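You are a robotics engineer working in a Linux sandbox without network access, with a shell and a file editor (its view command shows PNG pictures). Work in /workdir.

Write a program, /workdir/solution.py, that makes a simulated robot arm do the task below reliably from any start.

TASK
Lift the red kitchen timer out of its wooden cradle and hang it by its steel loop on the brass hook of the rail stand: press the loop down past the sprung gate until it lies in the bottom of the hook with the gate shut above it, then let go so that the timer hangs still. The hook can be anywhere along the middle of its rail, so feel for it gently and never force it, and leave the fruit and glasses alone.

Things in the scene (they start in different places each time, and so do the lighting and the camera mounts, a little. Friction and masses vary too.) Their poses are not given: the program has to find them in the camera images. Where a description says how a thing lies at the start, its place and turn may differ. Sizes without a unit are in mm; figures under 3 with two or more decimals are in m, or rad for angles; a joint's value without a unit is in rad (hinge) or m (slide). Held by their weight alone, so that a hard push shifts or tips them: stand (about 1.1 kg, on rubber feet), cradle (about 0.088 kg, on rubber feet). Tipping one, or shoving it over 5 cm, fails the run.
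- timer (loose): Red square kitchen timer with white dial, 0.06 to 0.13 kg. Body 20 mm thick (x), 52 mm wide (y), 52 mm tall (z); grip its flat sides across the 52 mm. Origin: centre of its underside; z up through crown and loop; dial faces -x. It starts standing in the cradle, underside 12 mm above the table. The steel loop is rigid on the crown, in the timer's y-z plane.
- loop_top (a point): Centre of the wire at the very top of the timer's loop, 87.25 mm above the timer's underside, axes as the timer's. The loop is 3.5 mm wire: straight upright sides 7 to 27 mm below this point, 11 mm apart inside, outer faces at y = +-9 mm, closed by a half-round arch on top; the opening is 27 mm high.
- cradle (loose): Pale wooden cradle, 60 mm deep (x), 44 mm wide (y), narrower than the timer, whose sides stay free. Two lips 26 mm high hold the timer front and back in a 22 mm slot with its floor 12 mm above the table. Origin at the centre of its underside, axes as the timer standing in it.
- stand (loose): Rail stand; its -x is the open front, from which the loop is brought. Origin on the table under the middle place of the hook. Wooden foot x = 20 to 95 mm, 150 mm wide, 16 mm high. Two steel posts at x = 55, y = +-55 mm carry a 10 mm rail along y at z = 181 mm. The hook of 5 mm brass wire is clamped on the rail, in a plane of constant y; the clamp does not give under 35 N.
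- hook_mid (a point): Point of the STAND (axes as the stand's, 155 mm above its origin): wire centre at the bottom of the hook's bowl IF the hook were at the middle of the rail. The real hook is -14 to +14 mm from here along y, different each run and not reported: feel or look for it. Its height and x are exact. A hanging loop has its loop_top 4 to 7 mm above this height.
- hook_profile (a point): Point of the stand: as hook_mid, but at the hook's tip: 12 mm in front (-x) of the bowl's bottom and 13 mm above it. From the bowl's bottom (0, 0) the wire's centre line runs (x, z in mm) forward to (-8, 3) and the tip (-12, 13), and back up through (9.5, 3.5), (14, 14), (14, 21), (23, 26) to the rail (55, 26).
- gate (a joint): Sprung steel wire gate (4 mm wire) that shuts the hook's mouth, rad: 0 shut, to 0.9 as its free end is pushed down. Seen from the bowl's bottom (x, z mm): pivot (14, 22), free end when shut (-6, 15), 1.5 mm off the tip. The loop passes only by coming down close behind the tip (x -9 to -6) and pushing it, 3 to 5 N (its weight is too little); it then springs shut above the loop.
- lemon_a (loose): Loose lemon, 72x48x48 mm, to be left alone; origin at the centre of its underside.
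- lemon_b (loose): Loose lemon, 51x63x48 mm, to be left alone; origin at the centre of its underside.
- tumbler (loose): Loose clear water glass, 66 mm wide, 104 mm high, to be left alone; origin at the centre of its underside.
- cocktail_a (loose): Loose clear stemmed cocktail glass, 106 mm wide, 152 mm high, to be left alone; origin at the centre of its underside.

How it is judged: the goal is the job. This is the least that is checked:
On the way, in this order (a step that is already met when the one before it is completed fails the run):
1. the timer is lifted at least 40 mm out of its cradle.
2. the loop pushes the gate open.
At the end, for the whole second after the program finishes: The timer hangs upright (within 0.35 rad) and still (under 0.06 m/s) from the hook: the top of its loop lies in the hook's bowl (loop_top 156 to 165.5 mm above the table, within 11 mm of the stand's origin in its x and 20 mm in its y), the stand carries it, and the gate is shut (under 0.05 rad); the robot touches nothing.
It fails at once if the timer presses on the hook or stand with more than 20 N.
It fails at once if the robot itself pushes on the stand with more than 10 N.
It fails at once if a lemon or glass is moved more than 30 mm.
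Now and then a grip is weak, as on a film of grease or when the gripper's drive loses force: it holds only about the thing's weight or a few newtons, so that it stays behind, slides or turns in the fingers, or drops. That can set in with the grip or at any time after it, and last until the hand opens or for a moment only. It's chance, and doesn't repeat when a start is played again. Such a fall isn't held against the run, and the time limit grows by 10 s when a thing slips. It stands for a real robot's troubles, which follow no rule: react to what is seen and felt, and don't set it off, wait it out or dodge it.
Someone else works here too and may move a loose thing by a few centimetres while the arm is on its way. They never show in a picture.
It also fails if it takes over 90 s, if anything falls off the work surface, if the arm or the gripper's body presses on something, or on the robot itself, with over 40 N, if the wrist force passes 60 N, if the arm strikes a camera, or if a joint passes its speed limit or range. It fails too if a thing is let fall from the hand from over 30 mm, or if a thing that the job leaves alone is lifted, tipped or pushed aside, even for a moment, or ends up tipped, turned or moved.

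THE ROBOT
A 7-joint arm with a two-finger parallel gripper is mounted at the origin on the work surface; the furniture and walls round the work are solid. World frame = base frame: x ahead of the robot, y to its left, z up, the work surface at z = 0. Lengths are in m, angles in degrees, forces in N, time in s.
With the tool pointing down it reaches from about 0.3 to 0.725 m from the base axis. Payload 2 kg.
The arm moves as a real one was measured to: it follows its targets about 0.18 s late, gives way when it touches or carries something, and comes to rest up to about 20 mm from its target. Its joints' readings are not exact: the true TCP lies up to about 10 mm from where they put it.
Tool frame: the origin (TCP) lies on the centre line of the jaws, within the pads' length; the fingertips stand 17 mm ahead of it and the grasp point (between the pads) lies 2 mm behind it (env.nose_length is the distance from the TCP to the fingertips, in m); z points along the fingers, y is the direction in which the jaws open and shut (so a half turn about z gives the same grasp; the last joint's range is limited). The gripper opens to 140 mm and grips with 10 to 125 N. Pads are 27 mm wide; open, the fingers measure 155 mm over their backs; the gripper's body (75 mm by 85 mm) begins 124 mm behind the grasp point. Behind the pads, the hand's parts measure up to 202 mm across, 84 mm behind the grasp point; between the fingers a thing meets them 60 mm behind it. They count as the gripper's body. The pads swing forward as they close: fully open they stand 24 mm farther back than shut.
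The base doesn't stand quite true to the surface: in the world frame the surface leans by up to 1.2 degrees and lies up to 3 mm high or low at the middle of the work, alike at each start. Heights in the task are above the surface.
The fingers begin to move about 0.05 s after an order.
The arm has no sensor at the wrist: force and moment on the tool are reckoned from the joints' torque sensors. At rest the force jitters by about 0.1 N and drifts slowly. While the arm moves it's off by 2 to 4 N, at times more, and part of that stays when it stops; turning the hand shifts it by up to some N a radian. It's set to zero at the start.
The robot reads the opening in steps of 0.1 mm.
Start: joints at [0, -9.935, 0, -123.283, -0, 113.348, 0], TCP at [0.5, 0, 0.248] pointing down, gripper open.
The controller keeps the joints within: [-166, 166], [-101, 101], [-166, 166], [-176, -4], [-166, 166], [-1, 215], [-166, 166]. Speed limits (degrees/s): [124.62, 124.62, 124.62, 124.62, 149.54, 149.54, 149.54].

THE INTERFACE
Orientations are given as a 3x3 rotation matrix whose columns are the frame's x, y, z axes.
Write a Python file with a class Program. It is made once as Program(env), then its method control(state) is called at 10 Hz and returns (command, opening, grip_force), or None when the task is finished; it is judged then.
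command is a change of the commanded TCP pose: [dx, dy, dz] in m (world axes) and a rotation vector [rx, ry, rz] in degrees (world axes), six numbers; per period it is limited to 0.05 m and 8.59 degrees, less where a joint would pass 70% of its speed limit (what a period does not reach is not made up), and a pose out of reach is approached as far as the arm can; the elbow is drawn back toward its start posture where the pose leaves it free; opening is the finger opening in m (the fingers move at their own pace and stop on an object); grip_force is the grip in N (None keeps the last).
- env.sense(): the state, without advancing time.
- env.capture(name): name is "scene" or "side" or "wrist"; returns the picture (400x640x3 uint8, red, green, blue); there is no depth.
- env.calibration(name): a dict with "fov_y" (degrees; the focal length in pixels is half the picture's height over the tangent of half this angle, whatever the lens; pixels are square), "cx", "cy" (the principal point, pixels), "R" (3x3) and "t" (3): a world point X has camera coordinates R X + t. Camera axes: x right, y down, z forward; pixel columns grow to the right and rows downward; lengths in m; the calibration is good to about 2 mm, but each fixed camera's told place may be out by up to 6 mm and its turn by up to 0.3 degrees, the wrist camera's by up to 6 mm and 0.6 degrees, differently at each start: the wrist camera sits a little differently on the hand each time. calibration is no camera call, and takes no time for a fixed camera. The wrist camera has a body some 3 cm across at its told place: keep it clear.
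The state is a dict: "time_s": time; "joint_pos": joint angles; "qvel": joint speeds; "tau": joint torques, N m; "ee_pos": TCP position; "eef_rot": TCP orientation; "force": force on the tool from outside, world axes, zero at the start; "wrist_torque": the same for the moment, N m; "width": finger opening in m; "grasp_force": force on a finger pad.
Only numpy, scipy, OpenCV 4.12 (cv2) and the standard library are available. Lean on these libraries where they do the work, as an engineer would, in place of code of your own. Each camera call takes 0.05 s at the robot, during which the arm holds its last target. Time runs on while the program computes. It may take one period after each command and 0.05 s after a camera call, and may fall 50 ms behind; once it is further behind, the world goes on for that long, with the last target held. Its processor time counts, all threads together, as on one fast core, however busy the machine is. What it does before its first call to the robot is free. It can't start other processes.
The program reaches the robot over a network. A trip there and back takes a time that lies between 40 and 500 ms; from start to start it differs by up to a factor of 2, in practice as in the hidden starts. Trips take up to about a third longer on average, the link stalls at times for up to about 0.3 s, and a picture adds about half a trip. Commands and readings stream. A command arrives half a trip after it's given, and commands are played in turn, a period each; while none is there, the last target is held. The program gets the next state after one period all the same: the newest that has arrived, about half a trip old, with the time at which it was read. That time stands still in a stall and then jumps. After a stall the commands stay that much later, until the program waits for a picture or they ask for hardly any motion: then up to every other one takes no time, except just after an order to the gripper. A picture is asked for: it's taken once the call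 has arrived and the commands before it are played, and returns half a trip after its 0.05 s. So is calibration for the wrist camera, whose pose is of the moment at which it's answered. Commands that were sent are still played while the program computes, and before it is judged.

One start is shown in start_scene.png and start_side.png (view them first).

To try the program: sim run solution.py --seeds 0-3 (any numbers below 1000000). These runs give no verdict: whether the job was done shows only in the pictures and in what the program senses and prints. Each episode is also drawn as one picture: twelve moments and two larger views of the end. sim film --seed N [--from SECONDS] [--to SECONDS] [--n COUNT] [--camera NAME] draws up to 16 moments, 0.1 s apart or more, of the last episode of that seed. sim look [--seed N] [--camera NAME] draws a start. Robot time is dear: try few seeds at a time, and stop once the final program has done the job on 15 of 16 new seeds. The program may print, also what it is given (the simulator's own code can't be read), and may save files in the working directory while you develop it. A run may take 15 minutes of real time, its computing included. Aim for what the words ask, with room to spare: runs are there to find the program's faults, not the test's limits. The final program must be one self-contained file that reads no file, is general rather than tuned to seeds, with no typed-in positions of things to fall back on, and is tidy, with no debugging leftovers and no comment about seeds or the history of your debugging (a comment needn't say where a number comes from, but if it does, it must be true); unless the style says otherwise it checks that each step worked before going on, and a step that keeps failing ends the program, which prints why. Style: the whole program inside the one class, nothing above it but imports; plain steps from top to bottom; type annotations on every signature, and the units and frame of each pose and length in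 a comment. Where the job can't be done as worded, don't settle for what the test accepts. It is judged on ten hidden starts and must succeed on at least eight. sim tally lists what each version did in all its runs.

```bash
cd /workdir; ls -la; sim --help; python3 -V; nproc
```

View /workdir/start_scene.png

View /workdir/start_side.png

```text
total 648
drwxr-xr-x  3 agent agent   4096 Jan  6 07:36 .
drwxr-xr-x 23 root  root    4096 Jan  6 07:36 ..
drwxr-xr-x  2 agent agent   4096 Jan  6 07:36 pics
-rw-r--r--  1 agent agent 298316 Jan  1  1970 start_scene.png
-rw-r--r--  1 agent agent 349024 Jan  1  1970 start_side.png
usage: sim [-h] {run,look,film,tally} ...

positional arguments:
  {run,look,film,tally}

options:
  -h, --help            show this help message and exit
Python 3.13.15
4
```

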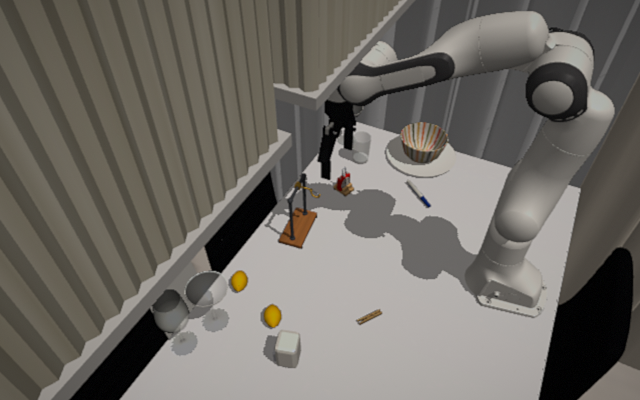

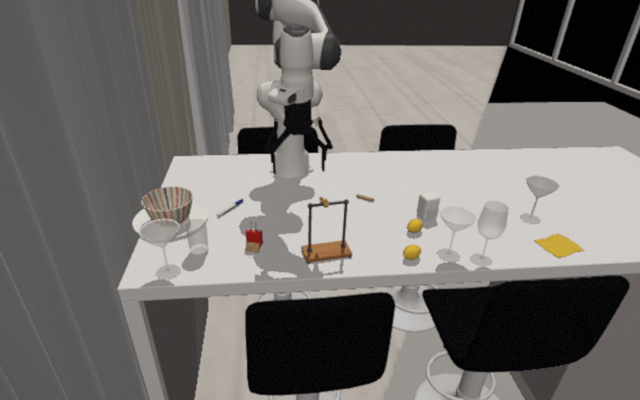

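```bash
cd /workdir; for c in run look film tally; do sim $c --help; done; ls pics; sim look --seed 1 --camera wrist; sim look --seed 1; python3 -c "import cv2,scipy,numpy;print(cv2.__version__,scipy.__version__,numpy.__version__)"; pip list 2>/dev/null
```

```text
usage: sim run [-h] [--seeds SEEDS] [--film] program

positional arguments:
  program

options:
  -h, --help     show this help message and exit
  --seeds SEEDS
  --film
usage: sim look [-h] [--seed SEED] [--camera CAMERA]

options:
  -h, --help       show this help message and exit
  --seed SEED
  --camera CAMERA
usage: sim film [-h] [--seed SEED] [--from START] [--to STOP] [--n N]
                [--camera CAMERA]

options:
  -h, --help       show this help message and exit
  --seed SEED
  --from START
  --to STOP
  --n N
  --camera CAMERA
usage: sim tally [-h] [program]

positional arguments:
  program

options:
  -h, --help  show this help message and exit
picture: /workdir/pics/look_1.png
picture: /workdir/pics/look_2.png
4.12.0 1.16.1 2.3.5
```

View /workdir/pics/look_1.png

View /workdir/pics/look_2.png

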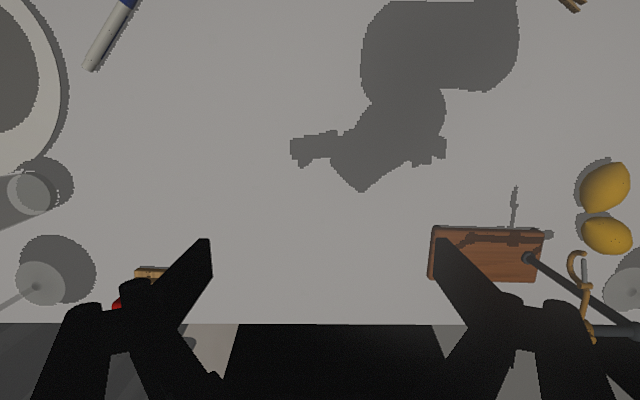

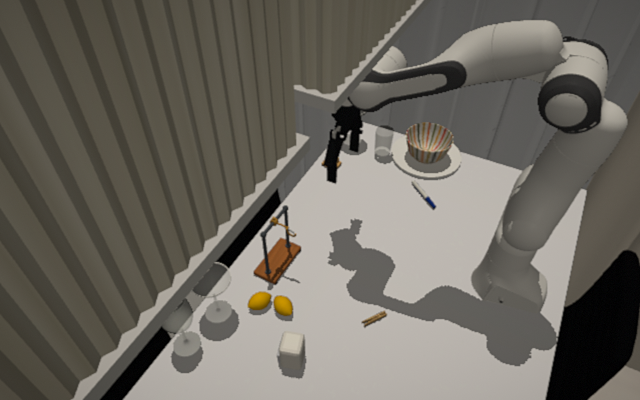

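```bash
cd /workdir; mkdir -p d; cat > probe.py <<'E'
import numpy as np, cv2, pickle, time
class Program:
    def __init__(s, env):
        s.env=env
    def control(s, st):
        np.set_printoptions(precision=4,suppress=True)
        print(st, s.env.nose_length)
        for n in ('scene','side','wrist'):
            c=s.env.calibration(n); print(n,c, 'pos',-np.array(c['R']).T@c['t'], s.env.sense()['time_s'])
        print([a for a in dir(s.env)])
        return None
E
sim run probe.py --seeds 0; for s in 2 3 4 5 6 7 8 9; do sim look --seed $s --camera side; done; ls pics
```

```text
seed 0: ran (1.48 s)
  peaks (forces smoothed over 0.04 s; joint_speed as a share of its limit): {'wrist_N': 0.04, 'joint_speed': 0.0}
  printed:
    {'time_s': 0.0, 'joint_pos': array([  -0.0002,   -9.8269,    0.0004, -123.376 ,   -0.    ,  113.3452,
              0.0003]), 'qvel': array([-0.1616, -0.0624, -0.1334, -0.0319,  0.0633,  0.2857,  0.0275]), 'tau': array([  0.027 , -25.6962,  -0.1122,  24.3289,   0.644 ,   2.679 ,
             0.0642]), 'ee_pos': array([0.4991, 0.    , 0.2465]), 'eef_rot': array([[ 1.    , -0.    , -0.0036],
           [-0.    , -1.    , -0.    ],
           [-0.0036,  0.    , -1.    ]]), 'force': array([0., 0., 0.]), 'wrist_torque': array([-0.0023, -0.0015, -0.0035]), 'grasp_force': 0.0, 'width': 0.139956} 0.017
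    scene {'fov_y': 44.79525392145904, 'cx': 317.94910065147013, 'cy': 200.8221415161771, 'R': array([[-0.9053, -0.4247, -0.0015],
           [-0.3043,  0.6511, -0.6953],
           [ 0.2963, -0.629 , -0.7187]]), 't': array([0.4652, 0.2245, 1.3905])} pos [0.0776 0.926  1.1562] 0.0
    side {'fov_y': 50.48237364568053, 'cx': 316.1102716989564, 'cy': 205.9274533216254, 'R': array([[ 0.0942,  0.9954, -0.0169],
           [ 0.5016, -0.0621, -0.8629],
           [-0.86  ,  0.0728, -0.5051]]), 't': array([-0.0677, -0.1423,  1.8199])} pos [ 1.6428 -0.0739  0.7954] 0.0
    wrist {'fov_y': 60.98619311755934, 'cx': 323.2379790637672, 'cy': 203.25156074442373, 'R': array([[ 0.0001,  1.    ,  0.0007],
           [ 0.9691, -0.0003,  0.2465],
           [ 0.2465,  0.0006, -0.9691]]), 't': array([ 0.002 , -0.5155,  0.3382])} pos [ 0.4163 -0.0024  0.4548] 0.0917
    ['MotionError', '__class__', '__delattr__', '__dict__', '__dir__', '__doc__', '__eq__', '__format__', '__ge__', '__getattribute__', '__getstate__', '__gt__', '__hash__', '__init__', '__init_subclass__', '__le__', '__lt__', '__module__', '__ne__', '__new__', '__reduce__', '__reduce_ex__', '__repr__', '__setattr__', '__sizeof__', '__str__', '__subclasshook__', '__weakref__', 'calibration', 'capture', 'nose_length', 'sense']
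1 run
picture: /workdir/pics/look_3.png
picture: /workdir/pics/look_4.png
picture: /workdir/pics/look_5.png
picture: /workdir/pics/look_6.png
picture: /workdir/pics/look_7.png
picture: /workdir/pics/look_8.png
picture: /workdir/pics/look_9.png
picture: /workdir/pics/look_10.png
look_1.png
look_10.png
look_2.png
look_3.png
look_4.png
look_5.png
look_6.png
look_7.png
look_8.png
look_9.png
```

```bash
cd /workdir; python3 -c "
import cv2,numpy as np
im=[cv2.resize(cv2.imread(f'pics/look_{i}.png')[130:310,110:530],None,fx=2,fy=2,interpolation=cv2.INTER_CUBIC) for i in range(3,11)]
cv2.imwrite('d/m.png',np.vstack([np.hstack(im[i:i+2]) for i in range(0,8,2)]))"
```

View /workdir/d/m.png

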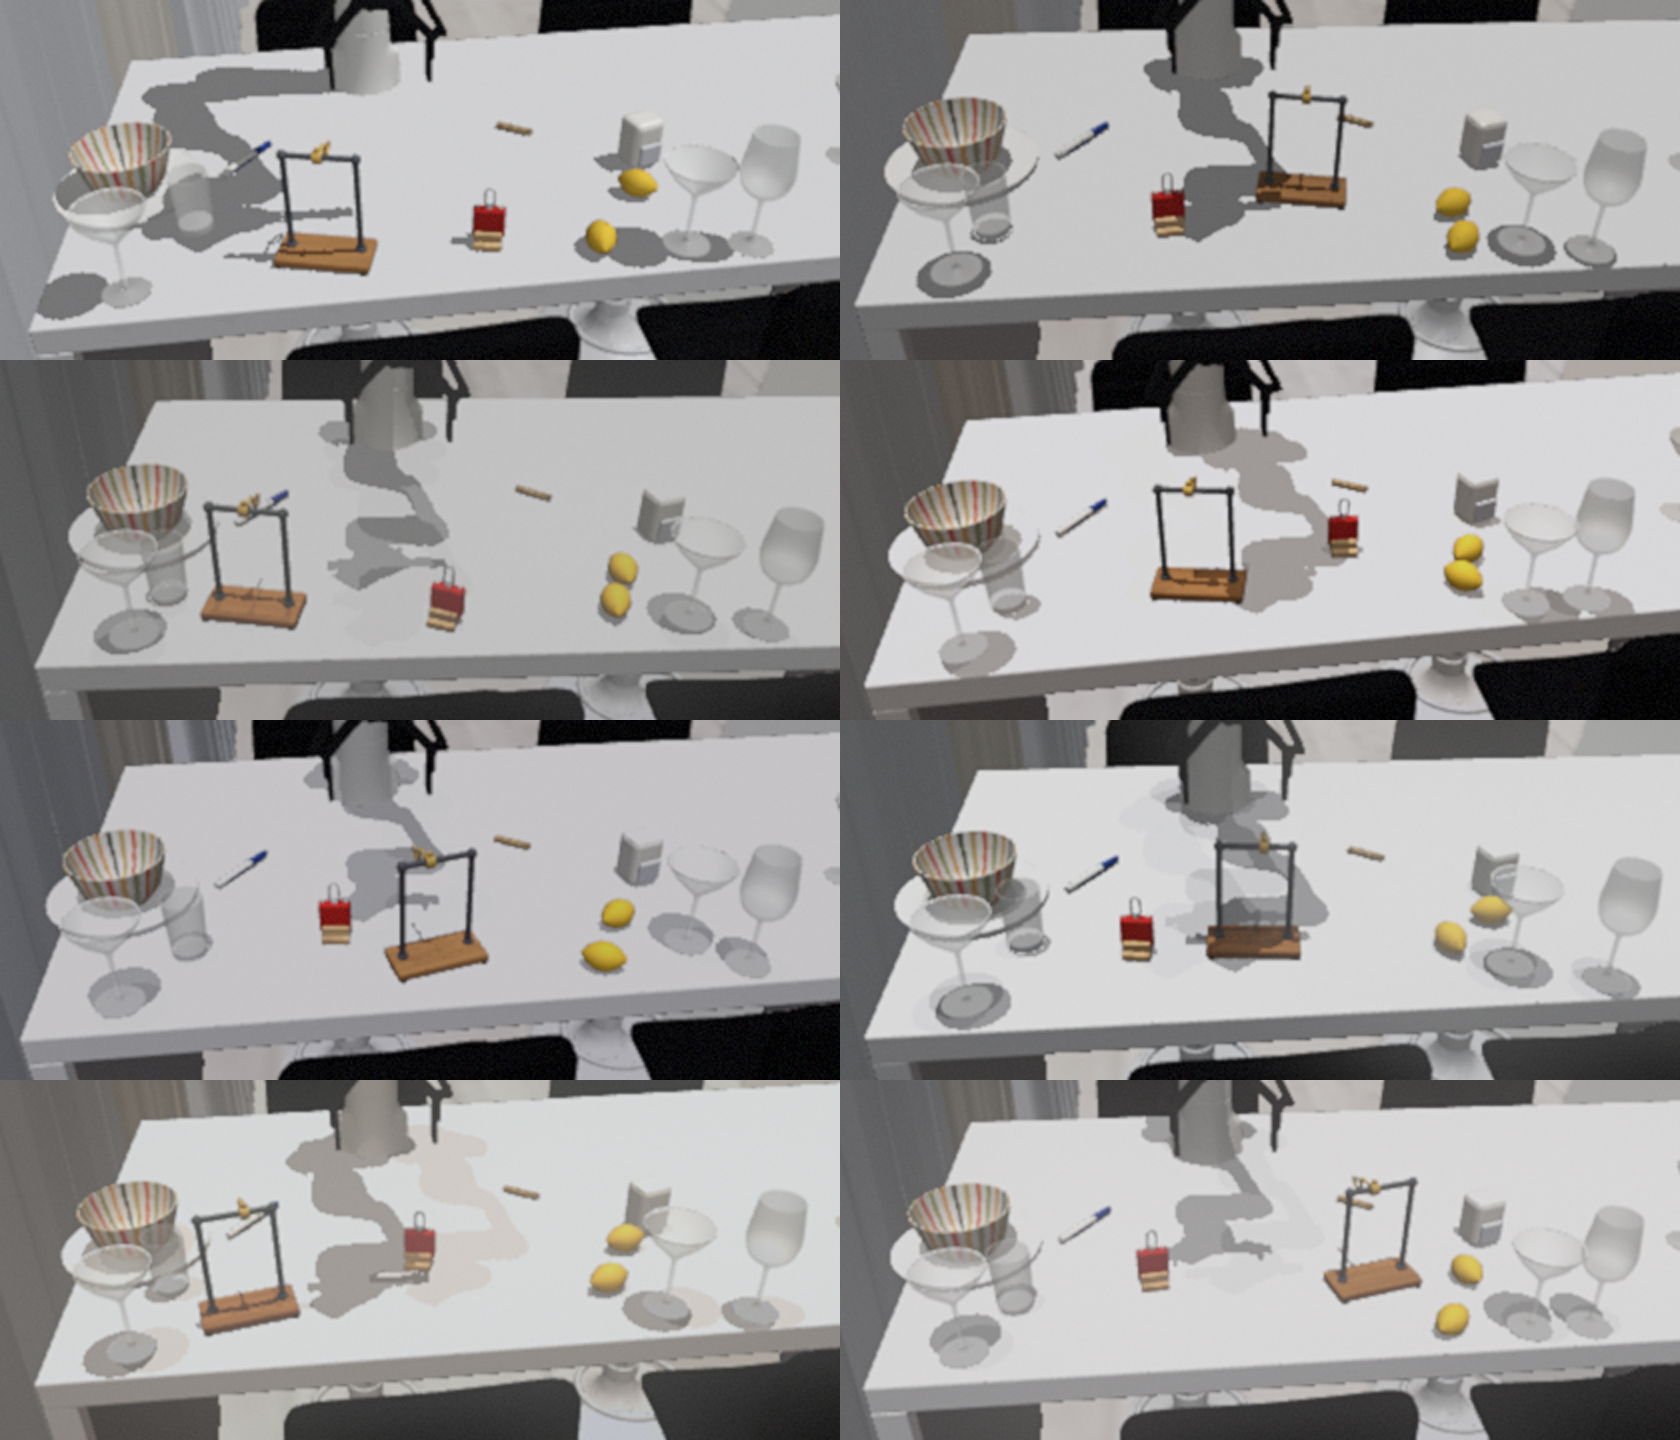

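```bash
cd /workdir; cat > kin.py <<'E'
import numpy as np
from scipy.spatial.transform import Rotation as Ro
DH=[(0,.333,0),(0,0,-90),(0,.316,90),(.0825,0,90),(-.0825,.384,-90),(0,0,90),(.088,0,90)]
def fk(q,L=0.107,allp=False):
    T=np.eye(4);Ts=[]
    for (a,d,al),t in zip(DH,np.radians(q)):
        al=np.radians(al);ca,sa,c,s=np.cos(al),np.sin(al),np.cos(t),np.sin(t)
        T=T@np.array([[c,-s,0,a],[s*ca,c*ca,-sa,-sa*d],[s*sa,c*sa,ca,ca*d],[0,0,0,1]]);Ts.append(T)
    E=np.eye(4);E[2,3]=L
    return (T@E,Ts) if allp else T@E
q0=np.array([0,-9.935,0,-123.283,0,113.348,0])
L=0.107+fk(q0)[2,3]-0.248
def tool(yaw,tilt): return Ro.from_euler('ZY',[yaw,-tilt],degrees=True).as_matrix()@np.diag([1,-1,-1])
def ik(p,R,q=q0):
    q=q.copy()
    for i in range(300):
        T,Ts=fk(q,L,True)
        J=np.array([np.r_[np.cross(t[:3,2],T[:3,3]-t[:3,3]),t[:3,2]] for t in Ts]).T
        e=np.r_[p-T[:3,3],Ro.from_matrix(R@T[:3,:3].T).as_rotvec()]
        Ji=np.linalg.pinv(J)
        q+=np.degrees(.2*Ji@e+.05*(np.eye(7)-Ji@J)@np.radians(q0-q))
    return q
if __name__=='__main__':
    np.set_printoptions(precision=3,suppress=True)
    print(fk(q0),L)
    for a in (30,45,60):
      for p,y in (([.4,0,.12],0),([.45,0,.04],0),([.6,0,.04],0),([.45,.2,.04],-25),([.45,-.2,.04],-25),([.6,.2,.12],25)):
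        print(a,p,y,ik(np.array(p),tool(y,a)).round())
    def ray(R,t,f,cx,cy,u,v,z):
        R=np.array(R);o=-R.T@t;d=R.T@[(u-cx)/f,(v-cy)/f,1];return o+d*(z-o[2])/d[2]
    R=[[ 0.0942,  0.9954, -0.0169],[ 0.5016, -0.0621, -0.8629],[-0.86  ,  0.0728, -0.5051]]
    f=200/np.tan(np.radians(50.48/2))
    for u,v,z in((254,237,.04),(327,250,.016),(310,206,.181),(346,202,.181)): print(ray(R,np.array([-0.0677, -0.1423,  1.8199]),f,316.1,205.9,u,v,z))
E
python3 kin.py; sim look --seed 0 --camera side; python3 -c "
import cv2,numpy as np
print(np.abs(cv2.imread('pics/look_11.png').astype(int)-cv2.imread('start_side.png')).mean())"
```

```text
[[ 1.    -0.     0.     0.5  ]
 [-0.    -1.    -0.    -0.   ]
 [ 0.     0.    -1.     0.475]
 [ 0.     0.     0.     1.   ]] 0.3340546737143064
30 [0.4, 0, 0.12] 0 [   0.  -38.   -0. -183.    0.  175.    0.]
30 [0.45, 0, 0.04] 0 [   0.   -3.   -0. -174.   -0.  201.    0.]
30 [0.6, 0, 0.04] 0 [  -0.   13.    0. -148.   -0.  191.    0.]
30 [0.45, 0.2, 0.04] -25 [  18.    2.   14. -149.  -67.  153.  118.]
30 [0.45, -0.2, 0.04] -25 [ -12.    2.  -11. -167.    2.  199.   -0.]
30 [0.6, 0.2, 0.12] 25 [   3.    5.   17. -141.   18.  176.  -23.]
45 [0.4, 0, 0.12] 0 [   0.  -24.   -0. -193.    0.  214.    0.]
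45 [0.45, 0, 0.04] 0 [   0.   19.    0. -177.    0.  241.    0.]
45 [0.6, 0, 0.04] 0 [  -0.   23.    0. -154.   -0.  222.    0.]
45 [0.45, 0.2, 0.04] -25 [ -48.  -53.  110. -156.   37.  173.   59.]
45 [0.45, -0.2, 0.04] -25 [ -13.   19.   -9. -171.   -0.  235.    4.]
45 [0.6, 0.2, 0.12] 25 [  53.    8.  -30. -132.  135.  174. -134.]
60 [0.4, 0, 0.12] 0 [   0.   29.    0. -187.    0.  276.    0.]
60 [0.45, 0, 0.04] 0 [  -0.   48.    0. -170.    0.  278.   -0.]
60 [0.6, 0, 0.04] 0 [  -0.   40.    0. -152.    0.  252.   -0.]
60 [0.45, 0.2, 0.04] -25 [ -39.  -75.  119. -154.   43.  169.   72.]
60 [0.45, -0.2, 0.04] -25 [ -14.   44.   -8. -166.    2.  269.    8.]
60 [0.6, 0.2, 0.12] 25 [   2.   24.    9. -154.  -13.  236.   -3.]
[ 0.526 -0.177  0.04 ]
[0.588 0.046 0.016]
[ 0.595 -0.003  0.181]
[0.585 0.103 0.181]
picture: /workdir/pics/look_11.png
28.686216145833335
```

```bash
cd /workdir; cat > probe.py <<'E'
import numpy as np, cv2, pickle, time
from scipy.spatial.transform import Rotation as Ro
def tool(yaw,tilt): return Ro.from_euler('ZY',[yaw,-tilt],degrees=True).as_matrix()@np.diag([1,-1,-1])
class Program:
    def __init__(s, env):
        s.env=env; s.g=s.run(); s.log=[]; s.pics=[]; s.p=np.array([.5,0,.248]); s.R=tool(0,0); s.o=.14
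    def control(s, st):
        s.st=st
        s.log.append((st,s.p.copy(),s.R.copy()))
        c=next(s.g,None)
        if c is None: pickle.dump((s.log,s.pics),open('d/probe.pk','wb'))
        return c
    def move(s,p,R,T):
        p0,R0=s.p.copy(),s.R.copy(); rv=Ro.from_matrix(R@R0.T).as_rotvec(); n=int(T*10);l=0
        for i in range(1,n+1):
            u=i/n;u=u*u*(3-2*u);d=u-l;l=u
            s.p=p0+(p-p0)*u; s.R=Ro.from_rotvec(rv*u).as_matrix()@R0
            yield np.r_[(p-p0)*d,np.degrees(rv*d)],s.o,60
    def wait(s,T):
        for i in range(int(T*10)): yield np.zeros(6),s.o,60
    def pic(s,n='wrist'):
        t0=s.env.sense()['time_s']
        im=s.env.capture(n);t1=s.env.sense()['time_s'];c=s.env.calibration(n);st=s.env.sense();s.pics.append((n,im,c,st));print(n,t0,t1,st['time_s'],(st['ee_pos']-s.p).round(4),np.degrees(Ro.from_matrix(st['eef_rot']@s.R.T).as_rotvec()).round(2))
        return im,c
    def ray(s,c,uv,z):
        f=200/np.tan(np.radians(c['fov_y']/2));R=c['R'];o=-R.T@c['t'];d=R.T@[(uv[0]-c['cx'])/f,(uv[1]-c['cy'])/f,1];return o+d*(z-o[2])/d[2]
    def blob(s,m,c,z):
        n,l,st,ce=cv2.connectedComponentsWithStats(m.astype(np.uint8))
        b=[(st[i,4],s.ray(c,ce[i],z)) for i in range(1,n)]
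        b=[x for x in b if .35<x[1][0]<.75 and abs(x[1][1])<.3]
        return max(b,key=lambda x:x[0])[1]
    def run(s):
        s.pic();s.pic('scene')
        im,c=s.pic('side');h=cv2.cvtColor(im,cv2.COLOR_RGB2HSV)
        T=s.blob(((h[...,0]<5)|(h[...,0]>172))&(h[...,1]>130)&(h[...,2]>40),c,.045)
        S=s.blob((h[...,0]>6)&(h[...,0]<17)&(h[...,1]>110)&(h[...,2]>40),c,.014)
        print(T,S)
        H=np.array([S[0]-.0575,S[1],.155])
        s.o=.052
        for d,y,a in (((-.0,0,.12),0,15),((.02,0,.08),0,15),((-.03,0,.06),0,15),((-.06,0,.0),0,20),((-.05,0,-.03),0,20),((-.05,0.03,.04),-35,20)):
            yield from s.move(H+d,tool(y,a),1.5);yield from s.wait(1.5);s.pic()
        s.o=.1
        yield from s.move(H+(-.08,0,.1),tool(0,20),1.5)
        yield from s.move(np.array([T[0]-.03,T[1],.25]),tool(0,20),1.5)
        for d in ((-.0,0,.12),(-.0,0,.07)):
            yield from s.move(T+d,tool(0,20),1.5);yield from s.wait(1.5);s.pic()
        for ax in (0,1,2):
            for sg in (1,-1):
                for k in range(6):
                    yield from s.move(s.p+np.eye(3)[ax]*.002*sg,s.R,.1);yield from s.wait(.6)
E
sim run probe.py --seeds 0; python3 -c "
import pickle,cv2,numpy as np
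l,p=pickle.load(open('d/probe.pk','rb'))
im=[x[1][...,::-1] for x in p if x[0]=='wrist']
cv2.imwrite('d/m.png',np.vstack([np.hstack(im[i:i+3]) for i in range(0,9,3)]))"
```

View /workdir/d/m.png

```text
seed 0: ran (59.29 s)
  peaks (forces smoothed over 0.04 s; joint_speed as a share of its limit): {'wrist_N': 1.03, 'joint_speed': 0.32}
  printed:
    wrist 0.0 0.2333 0.4333 [-0.0008 -0.     -0.0015] [-0.   0.2 -0. ]
    scene 0.4333 0.725 0.725 [-0.0008  0.     -0.0015] [ 0.   0.2 -0. ]
    side 0.725 1.05 1.05 [-0.0008  0.     -0.0015] [-0.   0.2  0. ]
    [ 0.66043989 -0.05337578  0.045     ] [0.56030759 0.03249659 0.014     ]
    wrist 4.05 4.375 4.5583 [-0.0018 -0.0009 -0.005 ] [0.01 1.56 0.41]
    wrist 7.5583 7.9083 8.0667 [-0.0058  0.0009 -0.0024] [0.27 1.23 0.38]
    wrist 11.075 11.45 11.625 [-0.0021  0.0007 -0.0053] [0.14 1.62 0.31]
    wrist 14.625 14.9417 15.1167 [-0.0025 -0.002  -0.0061] [0.05 1.69 0.16]
    wrist 18.1167 18.45 18.6333 [-0.0062 -0.0005 -0.0024] [0.13 1.22 0.25]
    wrist 21.6333 21.9583 22.1417 [-0.0017  0.0005 -0.0042] [ 0.38 -0.22  0.47]
    wrist 28.1417 28.7583 28.9333 [-0.01    0.0004 -0.0047] [-0.14  1.28 -0.47]
    wrist 31.8167 32.3667 32.5333 [-0.0052 -0.0001 -0.0023] [-0.19  1.3  -0.47]
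seed 0 drawn, picture: /workdir/pics/film_2_0.png
1 run
```

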